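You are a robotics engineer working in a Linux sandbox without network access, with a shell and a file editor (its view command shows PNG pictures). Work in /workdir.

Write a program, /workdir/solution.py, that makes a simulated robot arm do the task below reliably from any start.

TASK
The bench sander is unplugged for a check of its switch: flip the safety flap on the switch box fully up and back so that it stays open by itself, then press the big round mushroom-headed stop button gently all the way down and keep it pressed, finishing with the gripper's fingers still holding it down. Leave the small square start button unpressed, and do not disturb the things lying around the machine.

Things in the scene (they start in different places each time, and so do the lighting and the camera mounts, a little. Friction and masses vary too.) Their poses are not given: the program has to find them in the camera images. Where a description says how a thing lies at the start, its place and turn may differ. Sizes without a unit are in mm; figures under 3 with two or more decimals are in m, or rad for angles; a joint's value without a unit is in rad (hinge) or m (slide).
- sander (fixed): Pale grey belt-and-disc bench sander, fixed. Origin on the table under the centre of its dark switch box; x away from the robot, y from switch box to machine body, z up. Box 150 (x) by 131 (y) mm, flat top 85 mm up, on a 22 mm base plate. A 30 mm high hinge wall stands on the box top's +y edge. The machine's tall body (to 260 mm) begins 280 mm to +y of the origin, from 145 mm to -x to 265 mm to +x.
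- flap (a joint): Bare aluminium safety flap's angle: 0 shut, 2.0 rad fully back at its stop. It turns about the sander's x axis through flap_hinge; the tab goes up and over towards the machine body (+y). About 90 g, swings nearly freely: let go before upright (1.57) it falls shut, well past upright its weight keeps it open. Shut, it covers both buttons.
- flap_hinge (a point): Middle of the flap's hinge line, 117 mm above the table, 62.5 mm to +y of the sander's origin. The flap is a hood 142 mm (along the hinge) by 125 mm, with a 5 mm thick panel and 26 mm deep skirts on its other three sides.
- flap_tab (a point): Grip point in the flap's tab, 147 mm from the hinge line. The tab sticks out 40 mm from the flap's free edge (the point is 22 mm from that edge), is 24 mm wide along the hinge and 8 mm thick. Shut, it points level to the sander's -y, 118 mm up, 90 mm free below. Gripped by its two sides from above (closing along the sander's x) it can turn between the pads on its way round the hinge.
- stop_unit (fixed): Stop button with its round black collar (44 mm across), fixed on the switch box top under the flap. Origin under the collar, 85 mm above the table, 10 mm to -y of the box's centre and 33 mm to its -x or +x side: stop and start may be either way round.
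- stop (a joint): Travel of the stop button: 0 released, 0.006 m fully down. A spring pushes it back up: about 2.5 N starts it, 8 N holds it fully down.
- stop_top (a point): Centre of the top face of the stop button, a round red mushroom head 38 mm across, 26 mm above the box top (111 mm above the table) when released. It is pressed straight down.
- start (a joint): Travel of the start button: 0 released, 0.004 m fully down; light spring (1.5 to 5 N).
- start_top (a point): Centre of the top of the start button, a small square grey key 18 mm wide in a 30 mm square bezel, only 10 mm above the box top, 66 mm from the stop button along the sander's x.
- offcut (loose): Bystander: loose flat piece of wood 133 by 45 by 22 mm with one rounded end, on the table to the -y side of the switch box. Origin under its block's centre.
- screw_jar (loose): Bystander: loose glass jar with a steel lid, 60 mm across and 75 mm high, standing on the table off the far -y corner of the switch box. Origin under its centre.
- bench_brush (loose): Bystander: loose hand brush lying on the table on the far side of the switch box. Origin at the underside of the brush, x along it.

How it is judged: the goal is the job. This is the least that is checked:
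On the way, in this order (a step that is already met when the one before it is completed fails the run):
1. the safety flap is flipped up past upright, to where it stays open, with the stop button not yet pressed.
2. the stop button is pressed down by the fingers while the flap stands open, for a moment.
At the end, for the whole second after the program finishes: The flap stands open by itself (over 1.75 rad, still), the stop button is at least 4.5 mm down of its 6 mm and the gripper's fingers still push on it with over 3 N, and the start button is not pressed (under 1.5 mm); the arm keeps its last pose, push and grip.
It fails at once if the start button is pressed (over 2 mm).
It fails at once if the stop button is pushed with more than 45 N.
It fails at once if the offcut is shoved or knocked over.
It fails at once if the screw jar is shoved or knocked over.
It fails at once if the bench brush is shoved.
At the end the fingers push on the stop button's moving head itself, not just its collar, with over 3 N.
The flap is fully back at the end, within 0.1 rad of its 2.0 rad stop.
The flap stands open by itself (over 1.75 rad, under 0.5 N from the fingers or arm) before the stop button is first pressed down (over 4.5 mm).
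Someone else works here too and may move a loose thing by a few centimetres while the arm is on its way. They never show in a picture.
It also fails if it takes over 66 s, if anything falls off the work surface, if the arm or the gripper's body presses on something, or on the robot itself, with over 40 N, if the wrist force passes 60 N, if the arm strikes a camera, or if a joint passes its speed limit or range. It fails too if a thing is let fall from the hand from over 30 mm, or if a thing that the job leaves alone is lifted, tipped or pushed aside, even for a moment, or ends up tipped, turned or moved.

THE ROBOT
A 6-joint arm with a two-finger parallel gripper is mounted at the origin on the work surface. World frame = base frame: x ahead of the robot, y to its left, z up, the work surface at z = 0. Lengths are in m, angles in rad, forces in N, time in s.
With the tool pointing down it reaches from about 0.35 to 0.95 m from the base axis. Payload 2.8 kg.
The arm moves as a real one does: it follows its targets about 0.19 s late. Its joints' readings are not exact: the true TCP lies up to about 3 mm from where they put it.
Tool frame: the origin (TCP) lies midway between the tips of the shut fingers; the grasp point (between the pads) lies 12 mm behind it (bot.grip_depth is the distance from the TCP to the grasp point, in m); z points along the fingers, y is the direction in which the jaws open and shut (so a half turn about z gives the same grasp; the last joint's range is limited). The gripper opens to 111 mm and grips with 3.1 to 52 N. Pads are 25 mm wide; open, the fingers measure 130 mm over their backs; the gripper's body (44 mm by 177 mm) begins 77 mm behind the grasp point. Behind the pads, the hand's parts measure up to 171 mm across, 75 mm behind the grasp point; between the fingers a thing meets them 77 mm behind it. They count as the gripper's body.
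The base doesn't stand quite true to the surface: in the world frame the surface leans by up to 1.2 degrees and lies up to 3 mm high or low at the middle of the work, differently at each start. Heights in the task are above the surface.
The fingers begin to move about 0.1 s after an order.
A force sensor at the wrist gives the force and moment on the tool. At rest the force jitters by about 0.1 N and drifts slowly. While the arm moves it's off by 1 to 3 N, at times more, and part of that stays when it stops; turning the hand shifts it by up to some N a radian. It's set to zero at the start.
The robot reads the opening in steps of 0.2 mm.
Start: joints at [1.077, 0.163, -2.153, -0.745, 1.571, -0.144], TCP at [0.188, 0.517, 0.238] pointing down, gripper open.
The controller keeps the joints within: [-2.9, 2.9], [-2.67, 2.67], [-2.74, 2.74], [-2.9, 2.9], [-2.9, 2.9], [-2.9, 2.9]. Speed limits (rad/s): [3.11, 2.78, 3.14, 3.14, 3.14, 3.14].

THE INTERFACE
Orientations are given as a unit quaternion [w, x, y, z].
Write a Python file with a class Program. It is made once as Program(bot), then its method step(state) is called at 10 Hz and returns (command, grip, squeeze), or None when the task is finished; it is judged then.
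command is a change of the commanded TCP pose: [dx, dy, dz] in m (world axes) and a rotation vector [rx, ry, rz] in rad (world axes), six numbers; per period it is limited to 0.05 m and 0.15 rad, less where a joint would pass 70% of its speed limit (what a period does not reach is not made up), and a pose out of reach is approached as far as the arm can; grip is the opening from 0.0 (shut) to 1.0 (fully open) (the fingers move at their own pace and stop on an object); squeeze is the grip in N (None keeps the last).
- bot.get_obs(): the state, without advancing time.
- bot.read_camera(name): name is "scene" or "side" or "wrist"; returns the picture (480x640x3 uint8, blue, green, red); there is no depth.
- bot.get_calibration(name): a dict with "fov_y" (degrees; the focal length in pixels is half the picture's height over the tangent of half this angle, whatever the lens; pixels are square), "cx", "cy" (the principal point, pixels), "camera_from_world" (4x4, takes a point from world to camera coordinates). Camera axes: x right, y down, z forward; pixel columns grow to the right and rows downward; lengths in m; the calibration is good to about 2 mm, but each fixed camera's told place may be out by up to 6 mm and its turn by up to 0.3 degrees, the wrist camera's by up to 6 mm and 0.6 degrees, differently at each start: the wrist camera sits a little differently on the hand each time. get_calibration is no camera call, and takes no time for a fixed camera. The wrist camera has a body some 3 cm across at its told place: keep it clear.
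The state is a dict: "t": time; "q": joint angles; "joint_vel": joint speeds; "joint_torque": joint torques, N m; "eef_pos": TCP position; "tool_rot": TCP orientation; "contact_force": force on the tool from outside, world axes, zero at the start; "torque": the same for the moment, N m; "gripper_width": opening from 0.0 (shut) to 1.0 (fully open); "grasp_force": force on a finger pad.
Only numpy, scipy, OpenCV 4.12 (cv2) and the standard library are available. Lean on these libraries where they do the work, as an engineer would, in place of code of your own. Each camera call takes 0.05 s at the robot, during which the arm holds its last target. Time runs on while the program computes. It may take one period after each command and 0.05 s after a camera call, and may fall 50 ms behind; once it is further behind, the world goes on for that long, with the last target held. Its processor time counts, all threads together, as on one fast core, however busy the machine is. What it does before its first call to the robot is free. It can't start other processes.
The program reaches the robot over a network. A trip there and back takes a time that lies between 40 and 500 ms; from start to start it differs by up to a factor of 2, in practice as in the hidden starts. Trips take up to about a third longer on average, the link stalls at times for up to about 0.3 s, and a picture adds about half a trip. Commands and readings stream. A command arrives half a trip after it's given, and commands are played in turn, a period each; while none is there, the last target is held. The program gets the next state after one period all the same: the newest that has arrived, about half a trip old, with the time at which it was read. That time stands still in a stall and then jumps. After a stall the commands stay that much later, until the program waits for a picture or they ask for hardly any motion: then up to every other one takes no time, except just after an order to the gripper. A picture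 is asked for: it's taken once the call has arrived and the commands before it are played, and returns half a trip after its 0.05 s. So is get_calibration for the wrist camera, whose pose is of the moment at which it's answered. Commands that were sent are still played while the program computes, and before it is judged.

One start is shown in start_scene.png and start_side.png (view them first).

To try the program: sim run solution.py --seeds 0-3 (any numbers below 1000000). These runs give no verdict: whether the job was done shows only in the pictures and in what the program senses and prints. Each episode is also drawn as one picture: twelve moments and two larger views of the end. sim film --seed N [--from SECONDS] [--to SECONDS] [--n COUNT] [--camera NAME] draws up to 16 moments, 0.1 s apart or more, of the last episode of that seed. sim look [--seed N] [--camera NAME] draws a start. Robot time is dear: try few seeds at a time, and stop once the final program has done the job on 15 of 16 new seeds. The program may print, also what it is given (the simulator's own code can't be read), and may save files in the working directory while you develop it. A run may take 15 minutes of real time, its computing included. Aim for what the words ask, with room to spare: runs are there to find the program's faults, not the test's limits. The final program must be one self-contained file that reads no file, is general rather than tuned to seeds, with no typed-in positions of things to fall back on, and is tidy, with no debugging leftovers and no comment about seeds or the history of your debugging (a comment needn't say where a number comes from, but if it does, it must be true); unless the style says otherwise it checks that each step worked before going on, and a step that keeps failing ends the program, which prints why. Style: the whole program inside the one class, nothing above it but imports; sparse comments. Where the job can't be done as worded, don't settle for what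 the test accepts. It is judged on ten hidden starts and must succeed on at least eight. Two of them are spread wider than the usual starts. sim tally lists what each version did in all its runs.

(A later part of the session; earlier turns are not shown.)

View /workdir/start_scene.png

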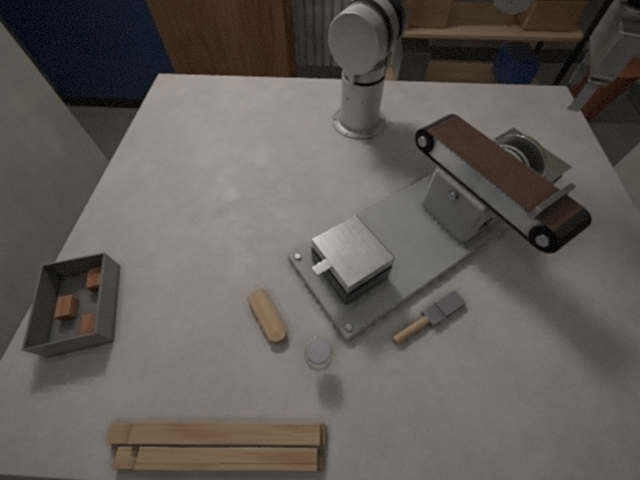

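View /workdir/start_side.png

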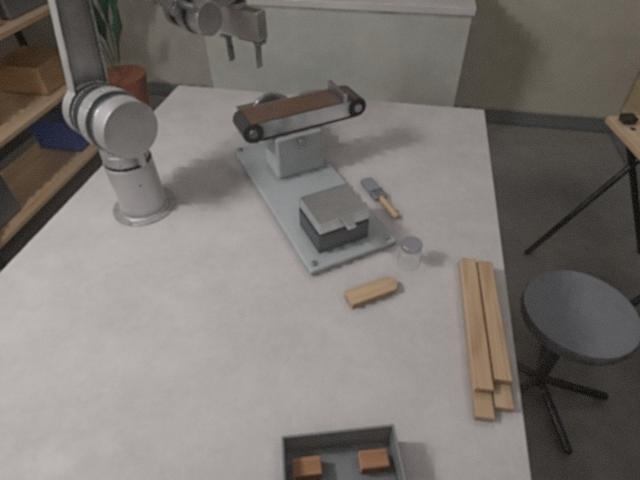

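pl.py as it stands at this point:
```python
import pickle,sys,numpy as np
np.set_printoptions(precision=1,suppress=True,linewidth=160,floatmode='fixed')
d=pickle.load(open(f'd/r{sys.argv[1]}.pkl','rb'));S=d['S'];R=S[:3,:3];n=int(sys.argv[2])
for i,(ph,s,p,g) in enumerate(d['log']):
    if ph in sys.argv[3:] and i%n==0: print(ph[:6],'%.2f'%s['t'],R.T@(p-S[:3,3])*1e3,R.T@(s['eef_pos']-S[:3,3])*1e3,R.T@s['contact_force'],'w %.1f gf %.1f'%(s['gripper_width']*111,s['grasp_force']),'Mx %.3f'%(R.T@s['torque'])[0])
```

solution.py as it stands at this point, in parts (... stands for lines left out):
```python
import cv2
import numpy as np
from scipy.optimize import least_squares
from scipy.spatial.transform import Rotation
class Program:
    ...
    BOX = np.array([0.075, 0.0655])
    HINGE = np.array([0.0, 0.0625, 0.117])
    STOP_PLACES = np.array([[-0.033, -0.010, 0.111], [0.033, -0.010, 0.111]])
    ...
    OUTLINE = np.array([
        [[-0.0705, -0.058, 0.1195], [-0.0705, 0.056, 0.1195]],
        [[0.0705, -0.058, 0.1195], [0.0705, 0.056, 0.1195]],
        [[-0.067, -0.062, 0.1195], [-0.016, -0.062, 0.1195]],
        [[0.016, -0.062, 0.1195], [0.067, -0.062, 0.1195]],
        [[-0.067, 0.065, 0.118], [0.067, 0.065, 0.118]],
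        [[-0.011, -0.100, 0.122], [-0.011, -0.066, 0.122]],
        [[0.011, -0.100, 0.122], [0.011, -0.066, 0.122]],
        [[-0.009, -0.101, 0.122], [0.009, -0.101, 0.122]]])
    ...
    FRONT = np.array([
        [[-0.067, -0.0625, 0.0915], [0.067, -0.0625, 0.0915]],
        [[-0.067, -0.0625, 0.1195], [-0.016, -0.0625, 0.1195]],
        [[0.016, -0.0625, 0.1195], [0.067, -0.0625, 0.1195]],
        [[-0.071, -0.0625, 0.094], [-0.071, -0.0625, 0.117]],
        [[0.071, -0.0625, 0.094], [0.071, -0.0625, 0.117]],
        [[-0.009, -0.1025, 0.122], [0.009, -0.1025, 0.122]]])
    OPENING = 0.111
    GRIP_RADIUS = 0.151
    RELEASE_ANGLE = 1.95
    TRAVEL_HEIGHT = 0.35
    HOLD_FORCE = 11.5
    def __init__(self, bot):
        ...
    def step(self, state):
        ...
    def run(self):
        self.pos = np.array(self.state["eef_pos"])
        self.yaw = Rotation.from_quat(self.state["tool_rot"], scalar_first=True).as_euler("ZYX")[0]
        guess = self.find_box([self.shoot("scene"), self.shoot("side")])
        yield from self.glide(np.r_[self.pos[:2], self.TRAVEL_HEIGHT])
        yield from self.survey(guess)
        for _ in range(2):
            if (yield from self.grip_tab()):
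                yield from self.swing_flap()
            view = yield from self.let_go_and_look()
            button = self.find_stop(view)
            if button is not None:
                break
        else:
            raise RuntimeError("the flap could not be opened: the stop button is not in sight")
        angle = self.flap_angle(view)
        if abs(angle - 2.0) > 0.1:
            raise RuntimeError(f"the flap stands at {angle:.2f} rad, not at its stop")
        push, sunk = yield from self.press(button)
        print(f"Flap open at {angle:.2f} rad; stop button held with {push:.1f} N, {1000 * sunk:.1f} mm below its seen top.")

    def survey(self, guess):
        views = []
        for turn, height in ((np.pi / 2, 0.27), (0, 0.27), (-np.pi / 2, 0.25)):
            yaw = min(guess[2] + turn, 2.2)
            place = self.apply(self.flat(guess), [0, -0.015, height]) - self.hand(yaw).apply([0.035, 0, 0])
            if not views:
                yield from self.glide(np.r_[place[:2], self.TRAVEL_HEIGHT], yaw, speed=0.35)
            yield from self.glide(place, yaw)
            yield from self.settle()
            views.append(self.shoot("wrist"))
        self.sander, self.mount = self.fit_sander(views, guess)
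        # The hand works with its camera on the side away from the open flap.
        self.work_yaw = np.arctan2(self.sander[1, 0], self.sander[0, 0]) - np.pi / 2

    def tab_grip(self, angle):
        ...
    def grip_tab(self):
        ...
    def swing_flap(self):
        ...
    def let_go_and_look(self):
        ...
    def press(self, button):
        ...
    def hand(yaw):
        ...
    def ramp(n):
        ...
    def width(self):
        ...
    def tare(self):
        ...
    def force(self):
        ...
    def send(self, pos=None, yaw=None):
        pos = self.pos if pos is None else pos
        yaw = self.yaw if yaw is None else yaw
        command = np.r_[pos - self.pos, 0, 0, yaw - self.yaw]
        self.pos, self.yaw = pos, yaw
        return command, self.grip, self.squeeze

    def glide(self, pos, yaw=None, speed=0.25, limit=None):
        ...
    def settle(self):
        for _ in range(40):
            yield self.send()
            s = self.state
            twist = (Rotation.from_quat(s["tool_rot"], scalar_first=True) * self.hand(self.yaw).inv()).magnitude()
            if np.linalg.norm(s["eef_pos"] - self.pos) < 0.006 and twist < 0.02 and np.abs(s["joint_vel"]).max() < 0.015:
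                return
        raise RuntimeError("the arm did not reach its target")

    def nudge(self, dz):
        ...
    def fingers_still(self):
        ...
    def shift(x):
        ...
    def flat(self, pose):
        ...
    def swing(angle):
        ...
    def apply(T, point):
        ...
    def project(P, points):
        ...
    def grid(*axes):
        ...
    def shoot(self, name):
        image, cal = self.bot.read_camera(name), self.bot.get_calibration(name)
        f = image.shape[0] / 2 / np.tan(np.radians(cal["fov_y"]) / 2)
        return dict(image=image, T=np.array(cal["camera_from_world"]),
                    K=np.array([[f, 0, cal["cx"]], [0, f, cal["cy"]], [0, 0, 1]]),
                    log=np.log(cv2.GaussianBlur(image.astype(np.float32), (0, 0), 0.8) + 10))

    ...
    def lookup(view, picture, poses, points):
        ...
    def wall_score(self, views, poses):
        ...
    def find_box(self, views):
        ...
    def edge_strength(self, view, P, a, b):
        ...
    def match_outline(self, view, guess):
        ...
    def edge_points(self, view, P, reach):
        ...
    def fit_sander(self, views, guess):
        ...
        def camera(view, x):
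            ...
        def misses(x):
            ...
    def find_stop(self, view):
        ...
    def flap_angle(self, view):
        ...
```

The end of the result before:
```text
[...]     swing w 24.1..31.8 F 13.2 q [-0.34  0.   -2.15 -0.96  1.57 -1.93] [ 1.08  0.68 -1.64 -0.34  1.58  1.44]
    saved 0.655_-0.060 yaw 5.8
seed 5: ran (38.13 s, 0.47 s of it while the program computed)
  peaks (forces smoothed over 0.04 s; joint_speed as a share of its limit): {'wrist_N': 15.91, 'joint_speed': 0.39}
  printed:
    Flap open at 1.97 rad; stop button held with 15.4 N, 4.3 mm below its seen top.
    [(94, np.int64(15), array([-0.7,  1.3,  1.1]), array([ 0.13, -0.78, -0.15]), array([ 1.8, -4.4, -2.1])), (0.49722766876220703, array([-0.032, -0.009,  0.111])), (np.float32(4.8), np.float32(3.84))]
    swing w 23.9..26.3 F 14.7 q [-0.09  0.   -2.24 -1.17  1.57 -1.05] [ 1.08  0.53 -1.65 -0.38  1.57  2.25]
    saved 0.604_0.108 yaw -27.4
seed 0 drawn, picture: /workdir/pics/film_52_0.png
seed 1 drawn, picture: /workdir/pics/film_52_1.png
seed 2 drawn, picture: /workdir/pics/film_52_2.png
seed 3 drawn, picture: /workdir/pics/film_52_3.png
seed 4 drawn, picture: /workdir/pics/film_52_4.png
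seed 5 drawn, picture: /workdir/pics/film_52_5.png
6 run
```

```bash
cd /workdir; python3 pl.py 0.534_-0.093 3 press | tail -42;  python3 pl.py 0.524_-0.063 3 press | tail -22; python3 -c "
import cv2,numpy as np
I=[cv2.imread(f'pics/film_52_{i}.png')[675:] for i in range(6)]
cv2.imwrite('m.png',cv2.resize(np.vstack([np.hstack(I[i:i+2]) for i in (0,2,4)]),None,fx=.8,fy=.8,interpolation=cv2.INTER_AREA))"
```

View /workdir/m.png

```text
press 25.22 [  2.0  95.4 305.0] [  0.2 101.3 306.5] [ 0.5 -0.9  0.2] w 111.0 gf 0.0 Mx -0.024
press 25.89 [ 20.0  45.6 304.8] [  0.9  97.6 304.7] [-0.5  0.0 -0.2] w 102.6 gf 0.0 Mx 0.005
press 26.19 [ 33.1  -4.5 304.7] [ 14.3  59.5 304.4] [-0.8 -2.1 -1.6] w 66.1 gf 0.0 Mx -0.022
press 26.49 [ 34.1  -9.2 299.5] [ 29.3   6.1 304.5] [ 0.2 -0.7  1.1] w 29.2 gf 0.0 Mx -0.092
press 26.79 [ 33.9  -9.2 275.8] [ 33.6  -8.2 303.7] [-0.2 -1.2 -0.3] w 0.7 gf 0.0 Mx -0.035
press 26.92 [ 33.7  -9.1 239.7] [ 33.8  -8.2 300.8] [-0.3 -0.5  0.2] w 0.4 gf 0.0 Mx -0.050
press 27.39 [ 33.5  -9.1 198.5] [ 34.4  -8.4 271.6] [-0.2 -0.9 -0.0] w 0.4 gf 0.0 Mx -0.027
press 27.69 [ 33.3  -9.0 159.9] [ 33.8  -8.5 235.1] [ 0.3 -1.1 -0.9] w 0.4 gf 0.0 Mx -0.037
press 27.98 [ 33.1  -9.0 131.2] [ 33.6  -8.5 195.4] [ 0.6 -1.1 -0.3] w 0.4 gf 0.0 Mx -0.036
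press 28.28 [ 33.1  -9.0 120.0] [ 33.2  -8.6 157.5] [-0.6 -1.3 -0.0] w 0.4 gf 0.0 Mx -0.039
press 28.42 [ 33.1  -9.0 120.0] [ 32.9  -8.6 143.5] [-0.8 -2.0  1.0] w 0.4 gf 0.0 Mx -0.042
press 28.88 [ 33.1  -9.0 120.0] [ 32.9  -8.6 121.2] [-0.1 -1.2 -0.0] w 0.4 gf 0.0 Mx -0.046
press 29.19 [ 33.1  -9.0 120.0] [ 33.2  -8.5 121.4] [-0.0 -1.1  0.1] w 0.4 gf 0.0 Mx -0.036
press 29.63 [ 33.0  -9.0 118.5] [ 32.9  -8.5 120.4] [ 0.1 -1.0 -0.1] w 0.4 gf 0.0 Mx -0.021
press 29.93 [ 33.0  -9.0 117.0] [ 33.3  -8.4 120.3] [-0.0 -0.6  0.1] w 0.4 gf 0.0 Mx -0.037
press 30.34 [ 33.0  -9.0 114.0] [ 32.7  -8.6 117.2] [ 0.3 -0.7  0.2] w 0.4 gf 0.0 Mx -0.018
press 30.64 [ 33.0  -9.0 114.0] [ 33.4  -8.4 116.9] [-0.0 -1.1  0.0] w 0.4 gf 0.0 Mx -0.042
press 31.07 [ 33.0  -9.0 111.0] [ 32.8  -8.7 114.4] [ 0.1 -1.1  0.3] w 0.4 gf 0.0 Mx -0.047
press 31.49 [ 33.0  -9.0 109.5] [ 32.6  -8.8 111.1] [ 0.0 -0.9  0.2] w 0.4 gf 0.0 Mx -0.022
press 31.78 [ 33.0  -9.0 108.0] [ 33.1  -8.6 111.4] [ 0.2 -0.5  0.1] w 0.4 gf 0.0 Mx -0.037
press 32.34 [ 33.0  -9.0 105.9] [ 33.2  -8.6 108.8] [ 1.5 -0.0  2.9] w 0.4 gf 1.4 Mx 0.157
press 32.66 [ 33.0  -9.0 105.9] [ 33.2  -8.6 107.7] [2.2 0.2 3.9] w 0.4 gf 1.9 Mx 0.209
press 33.07 [ 33.0  -9.0 104.9] [ 33.1  -8.6 106.7] [2.3 0.7 5.2] w 0.4 gf 2.4 Mx 0.332
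press 33.45 [ 33.0  -9.0 104.6] [ 33.1  -8.6 105.7] [2.6 1.3 6.1] w 0.4 gf 2.9 Mx 0.414
press 33.76 [ 33.0  -9.0 104.3] [ 33.2  -8.5 105.8] [1.1 0.6 6.0] w 0.4 gf 2.8 Mx 0.309
press 34.17 [ 33.0  -9.0 103.8] [ 33.1  -8.6 105.1] [1.0 0.4 6.4] w 0.4 gf 3.1 Mx 0.304
press 34.47 [ 33.0  -9.0 103.8] [ 33.2  -8.5 105.1] [-0.7 -0.1  6.4] w 0.4 gf 3.1 Mx 0.158
press 34.86 [ 33.0  -9.0 103.5] [ 33.1  -8.5 104.6] [-0.1 -0.6  7.3] w 0.4 gf 3.4 Mx 0.034
press 35.27 [ 33.0  -9.0 103.3] [ 33.1  -8.6 104.6] [ 1.7 -0.1  7.1] w 0.4 gf 3.4 Mx 0.151
press 35.57 [ 33.0  -9.0 103.2] [ 33.1  -8.5 104.7] [ 1.3 -0.3  7.1] w 0.4 gf 3.3 Mx 0.132
press 35.96 [ 33.0  -9.0 102.9] [ 33.1  -8.5 104.1] [2.1 0.2 7.4] w 0.4 gf 3.6 Mx 0.204
press 36.26 [ 33.0  -9.0 102.9] [ 33.1  -8.5 104.1] [ 0.7 -0.5  7.3] w 0.4 gf 3.6 Mx 0.133
press 36.65 [ 33.0  -9.0 102.6] [ 33.1  -8.5 104.1] [ 0.3 -0.6  7.3] w 0.4 gf 3.6 Mx 0.069
press 37.04 [ 33.0  -9.0 102.4] [ 33.2  -8.5 103.5] [-0.1 -0.5  9.5] w 0.4 gf 4.6 Mx 0.075
press 37.35 [ 33.0  -9.0 102.3] [ 33.1  -8.5 103.4] [-0.5 -0.6  9.5] w 0.4 gf 4.6 Mx 0.069
press 37.74 [ 32.9  -9.0 102.0] [ 33.1  -8.5 103.5] [-0.3 -0.7  9.7] w 0.4 gf 4.6 Mx 0.067
press 38.04 [ 32.9  -9.0 102.0] [ 33.3  -8.4 103.4] [-7.6 -3.1 18.0] w 0.4 gf 8.8 Mx -0.462
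press 38.44 [ 32.9  -9.0 102.0] [ 33.2  -8.4 103.4] [-5.9 -2.3 18.7] w 0.4 gf 9.2 Mx -0.348
press 38.85 [ 32.9  -9.0 102.0] [ 33.3  -8.5 103.4] [-5.8 -2.4 18.5] w 0.4 gf 9.2 Mx -0.351
press 39.15 [ 32.9  -9.0 102.0] [ 33.2  -8.5 103.3] [-6.1 -2.4 18.6] w 0.4 gf 9.2 Mx -0.344
press 30.08 [ 32.0 -10.0 114.0] [ 32.6 -10.1 116.1] [-0.1  0.5  0.2] w 0.4 gf 0.0 Mx -0.014
press 30.47 [ 32.0 -10.0 111.0] [ 32.1  -9.7 114.4] [ 0.3  0.6 -0.1] w 0.4 gf 0.0 Mx -0.011
press 30.87 [ 32.0 -10.0 109.5] [ 31.8 -10.2 111.3] [-0.5  0.5  0.1] w 0.4 gf 0.0 Mx 0.008
press 31.17 [ 32.0 -10.0 108.0] [ 32.1 -10.5 111.3] [-0.0  0.7  0.2] w 0.4 gf 0.0 Mx 0.015
press 31.56 [ 32.0 -10.0 106.4] [ 32.3 -10.4 108.8] [ 0.4 -0.4  3.8] w 0.4 gf 1.7 Mx -0.106
press 31.85 [ 32.0 -10.0 106.4] [ 32.3 -10.4 107.9] [-0.4  0.3  4.6] w 0.4 gf 2.2 Mx -0.078
press 32.23 [ 32.0 -10.0 105.2] [ 32.2 -10.4 107.1] [ 0.7 -0.8  5.4] w 0.4 gf 2.5 Mx -0.266
press 32.62 [ 32.0 -10.0 104.9] [ 32.3 -10.4 106.1] [-1.7  1.4  6.2] w 0.4 gf 3.0 Mx 0.144
press 32.92 [ 32.0 -10.0 104.6] [ 32.2 -10.4 106.1] [-0.5  0.2  6.4] w 0.4 gf 3.0 Mx -0.067
press 33.31 [ 32.0 -10.0 104.2] [ 32.2 -10.4 105.5] [-0.7 -0.0  6.8] w 0.4 gf 3.3 Mx -0.098
press 33.60 [ 32.0 -10.0 104.2] [ 32.3 -10.4 105.6] [-2.0  1.4  6.7] w 0.4 gf 3.3 Mx 0.158
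press 34.00 [ 32.0 -10.0 103.7] [ 32.3 -10.5 105.5] [-2.3  1.3  7.0] w 0.4 gf 3.3 Mx 0.234
press 34.37 [ 32.0 -10.0 103.6] [ 32.3 -10.4 104.7] [-2.3  1.4  7.6] w 0.4 gf 3.7 Mx 0.201
press 34.68 [ 32.0 -10.0 103.4] [ 32.3 -10.4 104.7] [-2.8  2.0  7.6] w 0.4 gf 3.6 Mx 0.319
press 35.07 [ 32.0 -10.0 103.1] [ 32.3 -10.4 104.7] [-3.4  2.6  7.7] w 0.4 gf 3.6 Mx 0.457
press 35.37 [ 32.0 -10.0 103.1] [ 32.3 -10.4 104.2] [-3.5  2.6  9.3] w 0.4 gf 4.6 Mx 0.436
press 35.77 [ 32.1 -10.1 102.8] [ 32.3 -10.5 104.2] [-5.2  3.8 11.3] w 0.4 gf 5.5 Mx 0.733
press 36.16 [ 32.1 -10.1 102.7] [ 32.3 -10.4 104.2] [-2.4  1.6  8.6] w 0.4 gf 4.2 Mx 0.227
press 36.46 [ 32.1 -10.1 102.5] [ 32.3 -10.4 104.2] [-3.8  2.2 13.6] w 0.4 gf 6.6 Mx 0.395
press 36.85 [ 32.1 -10.1 102.5] [ 32.4 -10.6 104.1] [-8.6  6.8 19.3] w 0.4 gf 9.5 Mx 1.349
press 37.15 [ 32.1 -10.1 102.5] [ 32.4 -10.6 104.1] [-8.7  6.7 19.2] w 0.4 gf 9.5 Mx 1.356
press 37.52 [ 32.1 -10.1 102.5] [ 32.4 -10.6 104.0] [-8.8  6.9 19.1] w 0.4 gf 9.5 Mx 1.351
```

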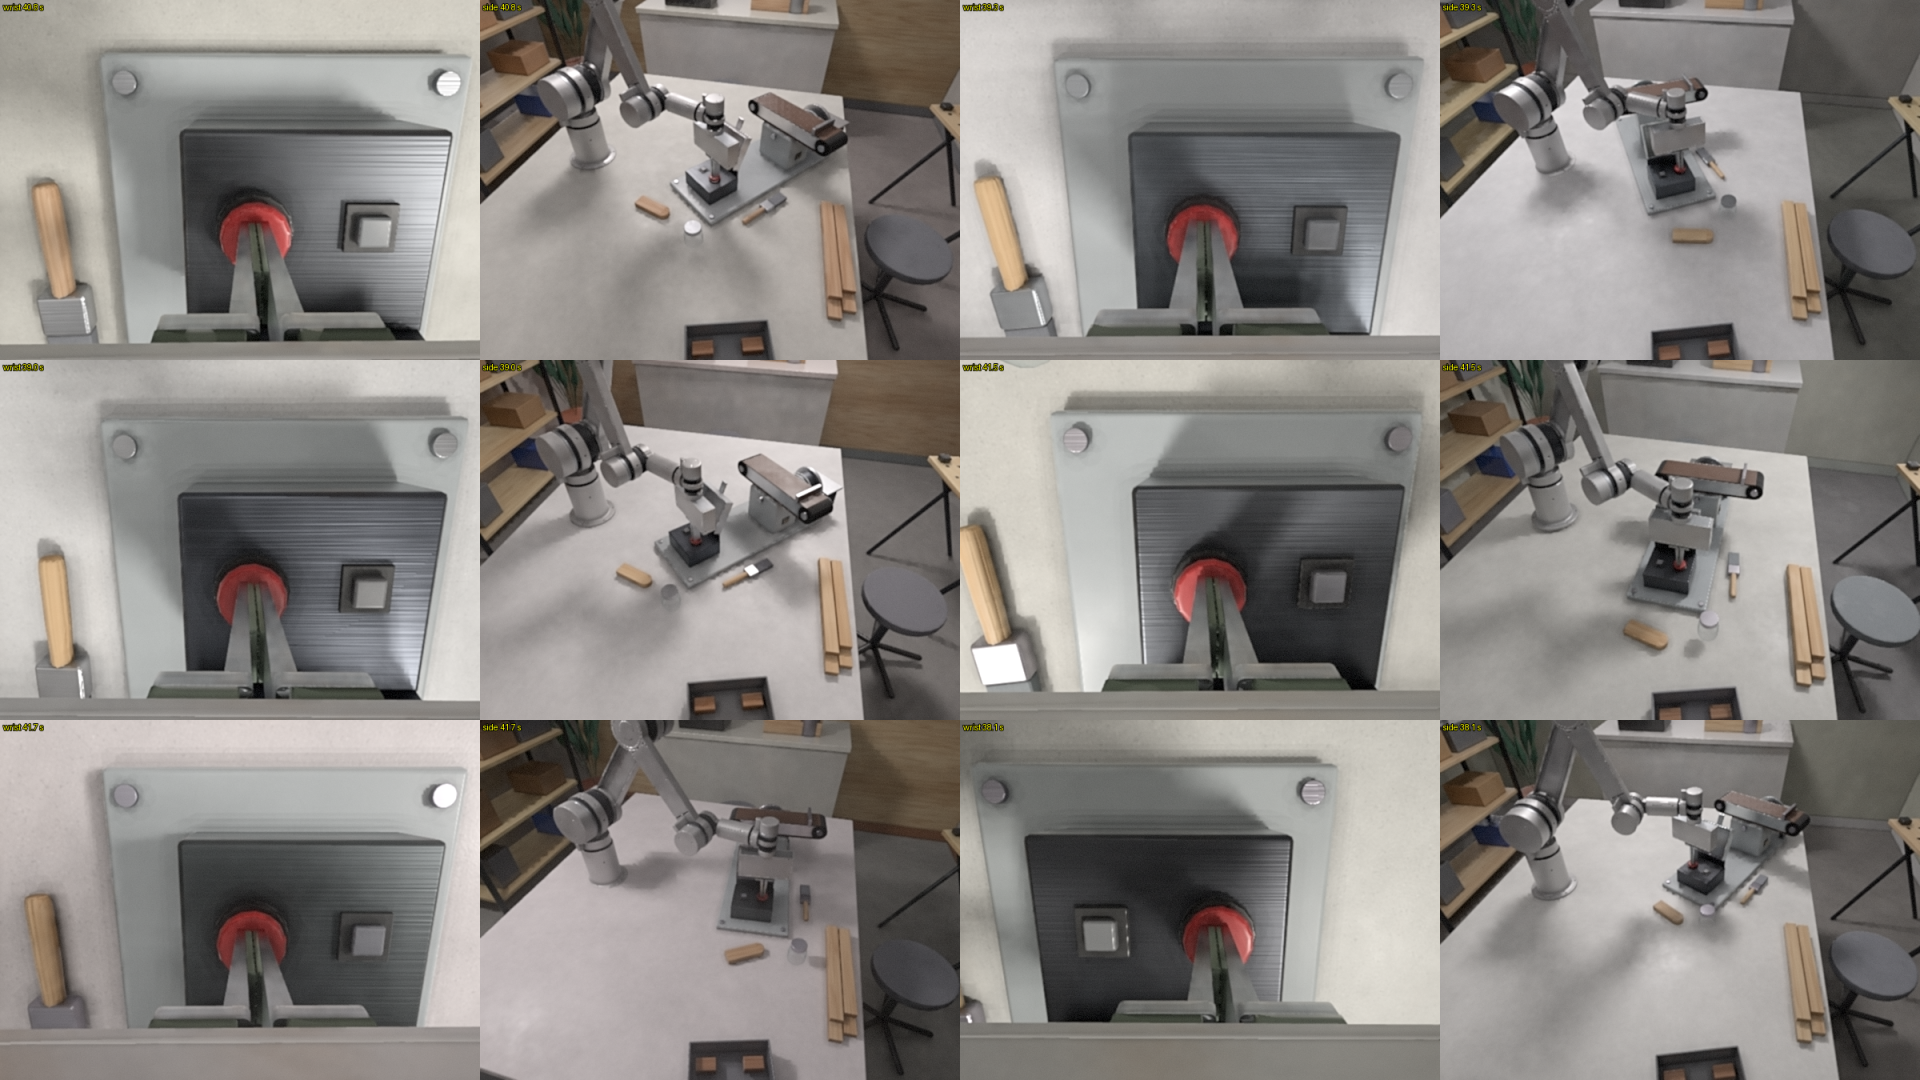

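```bash
cd /workdir; python3 - <<'E'
import re
s=open('solution.py').read()
def rep(a,b):
    global s
    assert a in s,a
    s=s.replace(a,b)
s=re.sub(r" *self\.dbg.*\n","",s)
rep("yaw = min(guess[2] + turn, 2.2)","yaw = guess[2] + turn")
rep("""        yaw = self.yaw if yaw is None else yaw
        command""","""        # Keep the last joint within its range.
        middle = np.arctan2(pos[1], pos[0]) - 0.15
        yaw = np.clip(self.yaw if yaw is None else yaw, middle - 2.78, middle + 2.78)
        command""")
rep("""        print(f"Flap open at {angle:.2f} rad; stop button held with {push:.1f} N, {1000 * sunk:.1f} mm below its seen top.")""",
"""        print(f"Flap open at {angle:.2f} rad; stop button held with {push:.1f} N, "
              f"{1000 * sunk:.1f} mm below where its top was seen.")""")
rep("""            if np.linalg.norm(s["eef_pos"] - self.pos) < 0.006 and twist < 0.02 and np.abs(s["joint_vel"]).max() < 0.015:""",
"""            there = np.linalg.norm(s["eef_pos"] - self.pos) < 0.006 and twist < 0.02
            if there and np.abs(s["joint_vel"]).max() < 0.015:""")
rep("return dict(image=image, T=","return dict(T=")
open('solution.py','w').write(s)
E
cat solution.py; sim run solution.py --seeds 100-107
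```

```text
import cv2
import numpy as np
from scipy.optimize import least_squares
from scipy.spatial.transform import Rotation


class Program:
    """Find the switch box, swing its flap open by the tab, then press and hold the stop button."""

    # Geometry in the sander's frame.
    BOX = np.array([0.075, 0.0655])
    HINGE = np.array([0.0, 0.0625, 0.117])
    STOP_PLACES = np.array([[-0.033, -0.010, 0.111], [0.033, -0.010, 0.111]])
    # Edges of the shut flap's top and (the last three) of its tab, as they appear in pictures.
    OUTLINE = np.array([
        [[-0.0705, -0.058, 0.1195], [-0.0705, 0.056, 0.1195]],
        [[0.0705, -0.058, 0.1195], [0.0705, 0.056, 0.1195]],
        [[-0.067, -0.062, 0.1195], [-0.016, -0.062, 0.1195]],
        [[0.016, -0.062, 0.1195], [0.067, -0.062, 0.1195]],
        [[-0.067, 0.065, 0.118], [0.067, 0.065, 0.118]],
        [[-0.011, -0.100, 0.122], [-0.011, -0.066, 0.122]],
        [[0.011, -0.100, 0.122], [0.011, -0.066, 0.122]],
        [[-0.009, -0.101, 0.122], [0.009, -0.101, 0.122]]])
    # Edges of the front skirt and the tab that face upwards once the flap is open.
    FRONT = np.array([
        [[-0.067, -0.0625, 0.0915], [0.067, -0.0625, 0.0915]],
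        [[-0.067, -0.0625, 0.1195], [-0.016, -0.0625, 0.1195]],
        [[0.016, -0.0625, 0.1195], [0.067, -0.0625, 0.1195]],
        [[-0.071, -0.0625, 0.094], [-0.071, -0.0625, 0.117]],
        [[0.071, -0.0625, 0.094], [0.071, -0.0625, 0.117]],
        [[-0.009, -0.1025, 0.122], [0.009, -0.1025, 0.122]]])

    OPENING = 0.111
    GRIP_RADIUS = 0.151
    RELEASE_ANGLE = 1.95
    TRAVEL_HEIGHT = 0.35
    HOLD_FORCE = 11.5

    def __init__(self, bot):
        self.bot = bot
        self.grip, self.squeeze = 1.0, 5.0
        self.job = self.run()

    def step(self, state):
        self.state = state
        try:
            return next(self.job, None)
        except RuntimeError as why:
            print(f"Stopped at {state['t']:.1f} s: {why}")
            return None

    # The job

    def run(self):
        self.pos = np.array(self.state["eef_pos"])
        self.yaw = Rotation.from_quat(self.state["tool_rot"], scalar_first=True).as_euler("ZYX")[0]
        guess = self.find_box([self.shoot("scene"), self.shoot("side")])
        yield from self.glide(np.r_[self.pos[:2], self.TRAVEL_HEIGHT])
        yield from self.survey(guess)
        for _ in range(2):
            if (yield from self.grip_tab()):
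                yield from self.swing_flap()
            view = yield from self.let_go_and_look()
            button = self.find_stop(view)
            if button is not None:
                break
        else:
            raise RuntimeError("the flap could not be opened: the stop button is not in sight")
        angle = self.flap_angle(view)
        if abs(angle - 2.0) > 0.1:
            raise RuntimeError(f"the flap stands at {angle:.2f} rad, not at its stop")
        push, sunk = yield from self.press(button)
        print(f"Flap open at {angle:.2f} rad; stop button held with {push:.1f} N, "
              f"{1000 * sunk:.1f} mm below where its top was seen.")

    def survey(self, guess):
        views = []
        for turn, height in ((np.pi / 2, 0.27), (0, 0.27), (-np.pi / 2, 0.25)):
            yaw = guess[2] + turn
            place = self.apply(self.flat(guess), [0, -0.015, height]) - self.hand(yaw).apply([0.035, 0, 0])
            if not views:
                yield from self.glide(np.r_[place[:2], self.TRAVEL_HEIGHT], yaw, speed=0.35)
            yield from self.glide(place, yaw)
            yield from self.settle()
            views.append(self.shoot("wrist"))
        self.sander, self.mount = self.fit_sander(views, guess)
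        # The hand works with its camera on the side away from the open flap.
        self.work_yaw = np.arctan2(self.sander[1, 0], self.sander[0, 0]) - np.pi / 2

    def tab_grip(self, angle):
        point = self.HINGE + self.swing(angle).apply([0, -self.GRIP_RADIUS, 0.001])
        return self.apply(self.sander, point) - [0, 0, self.bot.grip_depth]

    def grip_tab(self):
        self.grip = 0.6
        target = self.tab_grip(0)
        yield from self.glide(np.r_[target[:2], self.pos[2]], self.work_yaw)
        yield from self.glide(target + [0, 0, 0.03])
        yield from self.settle()
        self.tare()
        yield from self.glide(target, speed=0.06, limit=10)
        yield from self.settle()
        self.tare()
        self.grip = 0.0
        yield from self.fingers_still()
        return 0.019 < self.width() < 0.036

    def swing_flap(self):
        # The light grip lets the tab turn and slide between the pads, and the jaws yield sideways.
        for u in self.ramp(60):
            if self.width() < 0.015:
                return
            if np.linalg.norm(self.force()) > 25:
                raise RuntimeError("the flap resists")
            yield self.send(self.tab_grip(u * self.RELEASE_ANGLE))
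        yield from self.nudge(0)

    def let_go_and_look(self):
        self.grip = 0.6
        yield from self.fingers_still()
        if self.width() < 0.05:
            raise RuntimeError("the fingers did not open")
        self.grip = 1.0
        yield from self.glide(np.r_[self.pos[:2], 0.305])
        yield from self.glide(self.apply(self.sander, [0, 0.10, 0.305]))
        yield from self.settle()
        view = self.shoot("wrist")
        view["P"] = view["K"] @ (self.mount @ view["T"] @ self.sander)[:3]
        return view

    def press(self, button):
        self.grip, self.squeeze = 0.0, 20.0
        top = self.apply(self.sander, button)
        yield from self.glide(np.r_[top[:2], self.pos[2]])
        yield from self.glide(top + [0, 0, 0.009], speed=0.15)
        yield from self.settle()
        if self.width() > 0.004:
            raise RuntimeError("the fingers did not shut")
        yield from self.nudge(0)
        self.tare()
        free, held = self.state["eef_pos"][2], 0
        # Steps shrink as the spring's force says the end of the travel is near.
        while held < 2:
            push = self.force()[2]
            if push < 1.5:
                free = self.state["eef_pos"][2]
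            if self.pos[2] < top[2] - 0.018:
                raise RuntimeError("the stop button is not under the fingers")
            held = held + 1 if push > self.HOLD_FORCE else 0
            yield from self.nudge(0 if held else -np.interp(push, [1.5, 4, 7], [0.003, 0.0016, 0.0003]))
        height = self.state["eef_pos"][2]
        if free - height < 0.004:
            raise RuntimeError("the fingers met something that does not give like the stop button")
        return self.force()[2], top[2] - height

    # Motion

    @staticmethod
    def hand(yaw):
        return Rotation.from_euler("ZX", [yaw, np.pi])

    @staticmethod
    def ramp(n):
        u = np.linspace(0, 1, n + 1)[1:]
        return u * u * (3 - 2 * u)

    def width(self):
        return self.state["gripper_width"] * self.OPENING

    def tare(self):
        self.zero = np.array(self.state["contact_force"])

    def force(self):
        return self.state["contact_force"] - self.zero

    def send(self, pos=None, yaw=None):
        pos = self.pos if pos is None else pos
        # Keep the last joint within its range.
        middle = np.arctan2(pos[1], pos[0]) - 0.15
        yaw = np.clip(self.yaw if yaw is None else yaw, middle - 2.78, middle + 2.78)
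        command = np.r_[pos - self.pos, 0, 0, yaw - self.yaw]
        self.pos, self.yaw = pos, yaw
        return command, self.grip, self.squeeze

    def glide(self, pos, yaw=None, speed=0.25, limit=None):
        """Move smoothly, on a path that curves round the base."""
        start, end = (np.array([np.hypot(p[0], p[1]), np.arctan2(p[1], p[0]), p[2], w])
                      for p, w in ((self.pos, self.yaw), (pos, self.yaw if yaw is None else yaw)))
        seconds = 1.5 * max(np.linalg.norm(pos - self.pos) / speed, abs(end[3] - start[3]) / 1.3)
        for u in self.ramp(int(10 * seconds) + 2):
            if limit and np.linalg.norm(self.force()) > limit:
                raise RuntimeError("the hand met something on its way")
            radius, bearing, z, yaw = start + u * (end - start)
            yield self.send(np.array([radius * np.cos(bearing), radius * np.sin(bearing), z]), yaw)

    def settle(self):
        for _ in range(40):
            yield self.send()
            s = self.state
            twist = (Rotation.from_quat(s["tool_rot"], scalar_first=True) * self.hand(self.yaw).inv()).magnitude()
            there = np.linalg.norm(s["eef_pos"] - self.pos) < 0.006 and twist < 0.02
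            if there and np.abs(s["joint_vel"]).max() < 0.015:
                return
        raise RuntimeError("the arm did not reach its target")

    def nudge(self, dz):
        for share in (0.5, 0.5, 0, 0):
            yield self.send(self.pos + [0, 0, share * dz])
        # This call is answered only after all earlier commands, so the next state shows their effect.
        self.bot.get_calibration("wrist")
        yield self.send()

    def fingers_still(self):
        yield from self.nudge(0)
        seen = {}
        for _ in range(40):
            seen[self.state["t"]] = self.state["gripper_width"]
            if len(seen) > 2 and np.ptp(list(seen.values())[-3:]) < 0.003:
                return
            yield self.send()
        raise RuntimeError("the fingers did not come to rest")

    # Vision

    @staticmethod
    def shift(x):
        T = np.eye(4)
        T[:3, :3], T[:3, 3] = Rotation.from_rotvec(x[3:]).as_matrix(), x[:3]
        return T

    def flat(self, pose):
        return self.shift([pose[0], pose[1], 0, 0, 0, pose[2]])

    @staticmethod
    def swing(angle):
        return Rotation.from_rotvec([-angle, 0, 0])

    @staticmethod
    def apply(T, point):
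        return T[:3, :3] @ point + T[:3, 3]

    @staticmethod
    def project(P, points):
        return cv2.perspectiveTransform(np.array(points, float)[None], P)[0]

    @staticmethod
    def grid(*axes):
        return np.stack(np.meshgrid(*axes), -1).reshape(-1, len(axes))

    def shoot(self, name):
        image, cal = self.bot.read_camera(name), self.bot.get_calibration(name)
        f = image.shape[0] / 2 / np.tan(np.radians(cal["fov_y"]) / 2)
        return dict(T=np.array(cal["camera_from_world"]),
                    K=np.array([[f, 0, cal["cx"]], [0, f, cal["cy"]], [0, 0, 1]]),
                    log=np.log(cv2.GaussianBlur(image.astype(np.float32), (0, 0), 0.8) + 10))

    @staticmethod
    def lookup(view, picture, poses, points):
        """The picture's values at points of the sander, for each of many poses (x, y, yaw)."""
        c, s = np.cos(poses[:, 2:]), np.sin(poses[:, 2:])
        x, y, z = np.transpose(points)
        world = np.stack([poses[:, :1] + c * x - s * y, poses[:, 1:2] + s * x + c * y, 0 * c + z], -1)
        uv = cv2.perspectiveTransform(world.astype(np.float32), view["K"] @ view["T"][:3])
        return cv2.remap(picture, uv, None, cv2.INTER_LINEAR, borderMode=cv2.BORDER_REPLICATE)

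    def wall_score(self, views, poses):
        """How much darker the box's visible walls are than the plate below and the skirt above."""
        score = np.zeros(len(poses))
        for view in views:
            grey = view["log"] @ np.float32([1, 1, 1]) / 3
            to_eye = np.linalg.inv(view["T"])[:2, 3] - poses[:, :2]
            bearing = np.arctan2(to_eye[:, 1], to_eye[:, 0]) - poses[:, 2]
            for n in np.array([[1, 0], [-1, 0], [0, 1], [0, -1]]):
                facing = n[0] * np.cos(bearing) + n[1] * np.sin(bearing) - 0.07 / np.linalg.norm(to_eye, axis=1)
                if facing.max() > 0:
                    points = [[*(self.BOX * (n + u * n[::-1]) + out * n), z]
                              for out, z in ((0, 0.052), (0.022, 0.022), (-0.004, 0.112))
                              for u in np.linspace(-0.8, 0.8, 5)]
                    wall, plate, skirt = self.lookup(view, grey, poses, points).reshape(-1, 3, 5).swapaxes(0, 1)
                    score += facing.clip(0) * (np.minimum(plate, skirt) - wall).clip(-0.3, 0.5).mean(1)
        return score

    def find_box(self, views):
        xy = self.grid(np.arange(0.25, 0.95, 0.012), np.arange(-0.55, 0.55, 0.012))
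        poses = [np.c_[xy, np.full(len(xy), yaw)] for yaw in np.radians(np.arange(-45, 45, 15))]
        best = np.vstack(poses)[np.argmax([self.wall_score(views, p) for p in poses])]
        # The box is nearly square: the dark brown belt tells which way the machine faces.
        turns = best + np.outer([-1, 0, 1], [0, 0, np.pi / 2])
        belt = self.grid(np.linspace(-0.08, 0.18, 9), [0.32, 0.34, 0.36], [0.25])
        brown = sum(self.lookup(v, v["log"] @ np.float32([-0.5, -1, 1]), turns, belt).mean(1) for v in views)
        near = np.linspace(-0.015, 0.015, 11)
        poses = turns[brown.argmax()] + self.grid(near, near, np.radians(np.arange(-14, 15, 2)))
        score = self.wall_score(views, poses)
        if score.max() < 0.4:
            raise RuntimeError("the switch box is not to be seen")
        return np.average(poses, axis=0, weights=np.exp(50 * (score - score.max())))

    def edge_strength(self, view, P, a, b):
        """Map, 0 to 1, of the picture's edges that run the same way as the model's edge from a to b."""
        if "slopes" not in view:
            view["slopes"] = [cv2.Sobel(view["log"], cv2.CV_32F, *d, scale=1 / 8) for d in ((1, 0), (0, 1))]
        du, dv = np.diff(self.project(P, [a, b]), axis=0)[0].astype(np.float32)
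        across = np.linalg.norm(view["slopes"][0] * dv - view["slopes"][1] * du, axis=2) / np.hypot(du, dv)
        return cv2.GaussianBlur(cv2.dilate(np.tanh(across / 0.06), np.ones((3, 3))), (0, 0), 1)

    def match_outline(self, view, guess):
        near = np.arange(-0.024, 0.0241, 0.0015)
        poses = guess + self.grid(near, near, np.radians(np.arange(-9, 9.1, 1)))
        P = view["K"] @ (view["T"] @ self.flat(guess))[:3]
        score = 0
        for a, b in self.OUTLINE:
            seen = self.lookup(view, self.edge_strength(view, P, a, b), poses, np.linspace(a, b, 10))
            score = score + np.sqrt(np.linalg.norm(b - a)) * seen.mean(1)
        return poses[score.argmax()]

    def edge_points(self, view, P, reach):
        """Rows of: a point of the outline, the edge's pixel, the edge's normal, the side's number."""
        found = []
        steps = np.arange(-reach - 1, reach + 1.01, 0.25)
        for side, (first, last) in enumerate(self.OUTLINE):
            ends = np.linspace(first, last, int(np.linalg.norm(last - first) / 0.016) + 1)
            for a, b in zip(ends, ends[1:]):
                uv = self.project(P, np.linspace(a, b, 21))
                if not np.all((uv > 8) & (uv < [632, 400])):
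                    continue
                du, dv = uv[-1] - uv[0]
                normal = np.array([dv, -du]) / np.hypot(du, dv)
                strip = (uv[:, None] + steps[:, None] * normal).astype(np.float32)
                profile = cv2.remap(view["log"], strip, None, cv2.INTER_LINEAR).mean(0)
                slope = np.linalg.norm(profile[4:] - profile[:-4], axis=1)
                i = np.argmax(slope * np.exp(-0.5 * (steps[2:-2] / reach) ** 2))
                if slope[i] > 0.012 and 0 < i < len(slope) - 1:
                    found.append([*(a + b) / 2, *(uv[10] + steps[i + 2] * normal), *normal, side])
        return np.reshape(found, (-1, 8))

    def fit_sander(self, views, guess):
        """Fit the sander's pose and the wrist camera's mounting error together."""
        matches = [self.match_outline(v, guess) for v in views]
        start = self.flat(np.mean(matches, axis=0))
        spread = np.array([0.02, 0.02, 0.003, 0.01, 0.01, 0.1, 0.003, 0.003, 0.003, 0.006, 0.006, 0.006])

        def camera(view, x):
            return view["K"] @ (self.shift(x[6:]) @ view["T"] @ start @ self.shift(x[:6]))[:3]

        def misses(x):
            return np.concatenate([((self.project(camera(v, x), e[:, :3]) - e[:, 3:5]) * e[:, 5:7]).sum(1)
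                                   for v, e in zip(views, edges)])

        x = np.zeros(12)
        cameras = [v["K"] @ (v["T"] @ self.flat(m))[:3] for v, m in zip(views, matches)]
        for reach in (6, 4, 3, 2):
            edges = [self.edge_points(v, P, reach) for v, P in zip(views, cameras)]
            if min(map(len, edges)) < 10:
                raise RuntimeError("the flap is not to be seen")
            x = least_squares(lambda x: np.r_[misses(x) / 1.5, x / spread], x, x_scale=spread, loss="soft_l1").x
            cameras = [camera(v, x) for v in views]
        good = np.vstack(edges)[np.abs(misses(x)) < 1.2]
        if len(good) < 55 or np.sum(good[:, 7] >= 5) < 5:
            raise RuntimeError("the pictures do not match the flap and its tab")
        return start @ self.shift(x[:6]), self.shift(x[6:])

    def find_stop(self, view):
        """Middle of the red head, found in a plan view (1 mm a pixel) at the height of its top."""
        to_plan = np.array([[0.001, 0, -0.08], [0, 0.001, -0.08], [0, 0, self.STOP_PLACES[0, 2]], [0, 0, 1]])
        plan = cv2.warpPerspective(view["log"], view["P"] @ to_plan, (160, 130),
                                   flags=cv2.INTER_LINEAR | cv2.WARP_INVERSE_MAP)
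        red = (plan[..., 2] - plan[..., :2].mean(2)).clip(0, 0.5)
        disc = cv2.getStructuringElement(cv2.MORPH_ELLIPSE, (39, 39)).astype(np.float32)
        _, redness, _, middle = cv2.minMaxLoc(cv2.filter2D(red, -1, disc / disc.sum()))
        point = (to_plan @ [*middle, 1])[:3]
        if redness > 0.2 and np.linalg.norm(self.STOP_PLACES - point, axis=1).min() < 0.01:
            return point
        return None

    def flap_angle(self, view):
        angles = np.arange(1.6, 2.2, 0.005)
        score = 0
        for a, b in self.FRONT:
            lines = np.array([self.HINGE + self.swing(t).apply(np.linspace(a, b, 12) - self.HINGE) for t in angles])
            edge = self.edge_strength(view, view["P"], *lines[len(lines) // 2, [0, -1]])
            uv = cv2.perspectiveTransform(lines, view["P"]).astype(np.float32)
            score = score + cv2.remap(edge, uv, None, cv2.INTER_LINEAR).mean(1)
        return angles[score.argmax()]
seed 100: ran (40.88 s, 0.56 s of it while the program computed)
  peaks (forces smoothed over 0.04 s; joint_speed as a share of its limit): {'wrist_N': 14.21, 'joint_speed': 0.39}
  printed:
    Flap open at 2.01 rad; stop button held with 12.9 N, 7.2 mm below where its top was seen.
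seed 101: ran (39.39 s, 0.59 s of it while the program computed)
  peaks (forces smoothed over 0.04 s; joint_speed as a share of its limit): {'wrist_N': 15.51, 'joint_speed': 0.39}
  printed:
    Flap open at 2.00 rad; stop button held with 13.4 N, 7.9 mm below where its top was seen.
seed 102: ran (40.0 s, 0.58 s of it while the program computed)
  peaks (forces smoothed over 0.04 s; joint_speed as a share of its limit): {'wrist_N': 20.58, 'joint_speed': 0.39}
  printed:
    Flap open at 1.98 rad; stop button held with 16.8 N, 3.1 mm below where its top was seen.
seed 103: ran (42.18 s, 0.57 s of it while the program computed)
  peaks (forces smoothed over 0.04 s; joint_speed as a share of its limit): {'wrist_N': 14.62, 'joint_speed': 0.39}
  printed:
    Flap open at 1.99 rad; stop button held with 14.1 N, 9.1 mm below where its top was seen.
seed 104: ran (40.23 s, 0.58 s of it while the program computed)
  peaks (forces smoothed over 0.04 s; joint_speed as a share of its limit): {'wrist_N': 19.61, 'joint_speed': 0.38}
  printed:
    Flap open at 1.99 rad; stop button held with 17.4 N, 7.0 mm below where its top was seen.
seed 105: ran (39.69 s, 0.57 s of it while the program computed)
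  peaks (forces smoothed over 0.04 s; joint_speed as a share of its limit): {'wrist_N': 13.98, 'joint_speed': 0.39}
  printed:
    Flap open at 2.00 rad; stop button held with 12.6 N, 5.2 mm below where its top was seen.
seed 106: ran (39.56 s, 0.53 s of it while the program computed)
  peaks (forces smoothed over 0.04 s; joint_speed as a share of its limit): {'wrist_N': 16.18, 'joint_speed': 0.39}
  printed:
    Flap open at 1.99 rad; stop button held with 15.1 N, 7.2 mm below where its top was seen.
seed 107: ran (41.19 s, 0.53 s of it while the program computed)
  peaks (forces smoothed over 0.04 s; joint_speed as a share of its limit): {'wrist_N': 20.01, 'joint_speed': 0.39}
  printed:
    Flap open at 1.99 rad; stop button held with 17.6 N, 6.5 mm below where its top was seen.
seed 100 drawn, picture: /workdir/pics/film_60_100.png
seed 101 drawn, picture: /workdir/pics/film_60_101.png
seed 102 drawn, picture: /workdir/pics/film_60_102.png
seed 103 drawn, picture: /workdir/pics/film_60_103.png
seed 104 drawn, picture: /workdir/pics/film_60_104.png
seed 105 drawn, picture: /workdir/pics/film_60_105.png
seed 106 drawn, picture: /workdir/pics/film_60_106.png
seed 107 drawn, picture: /workdir/pics/film_60_107.png
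8 run
```

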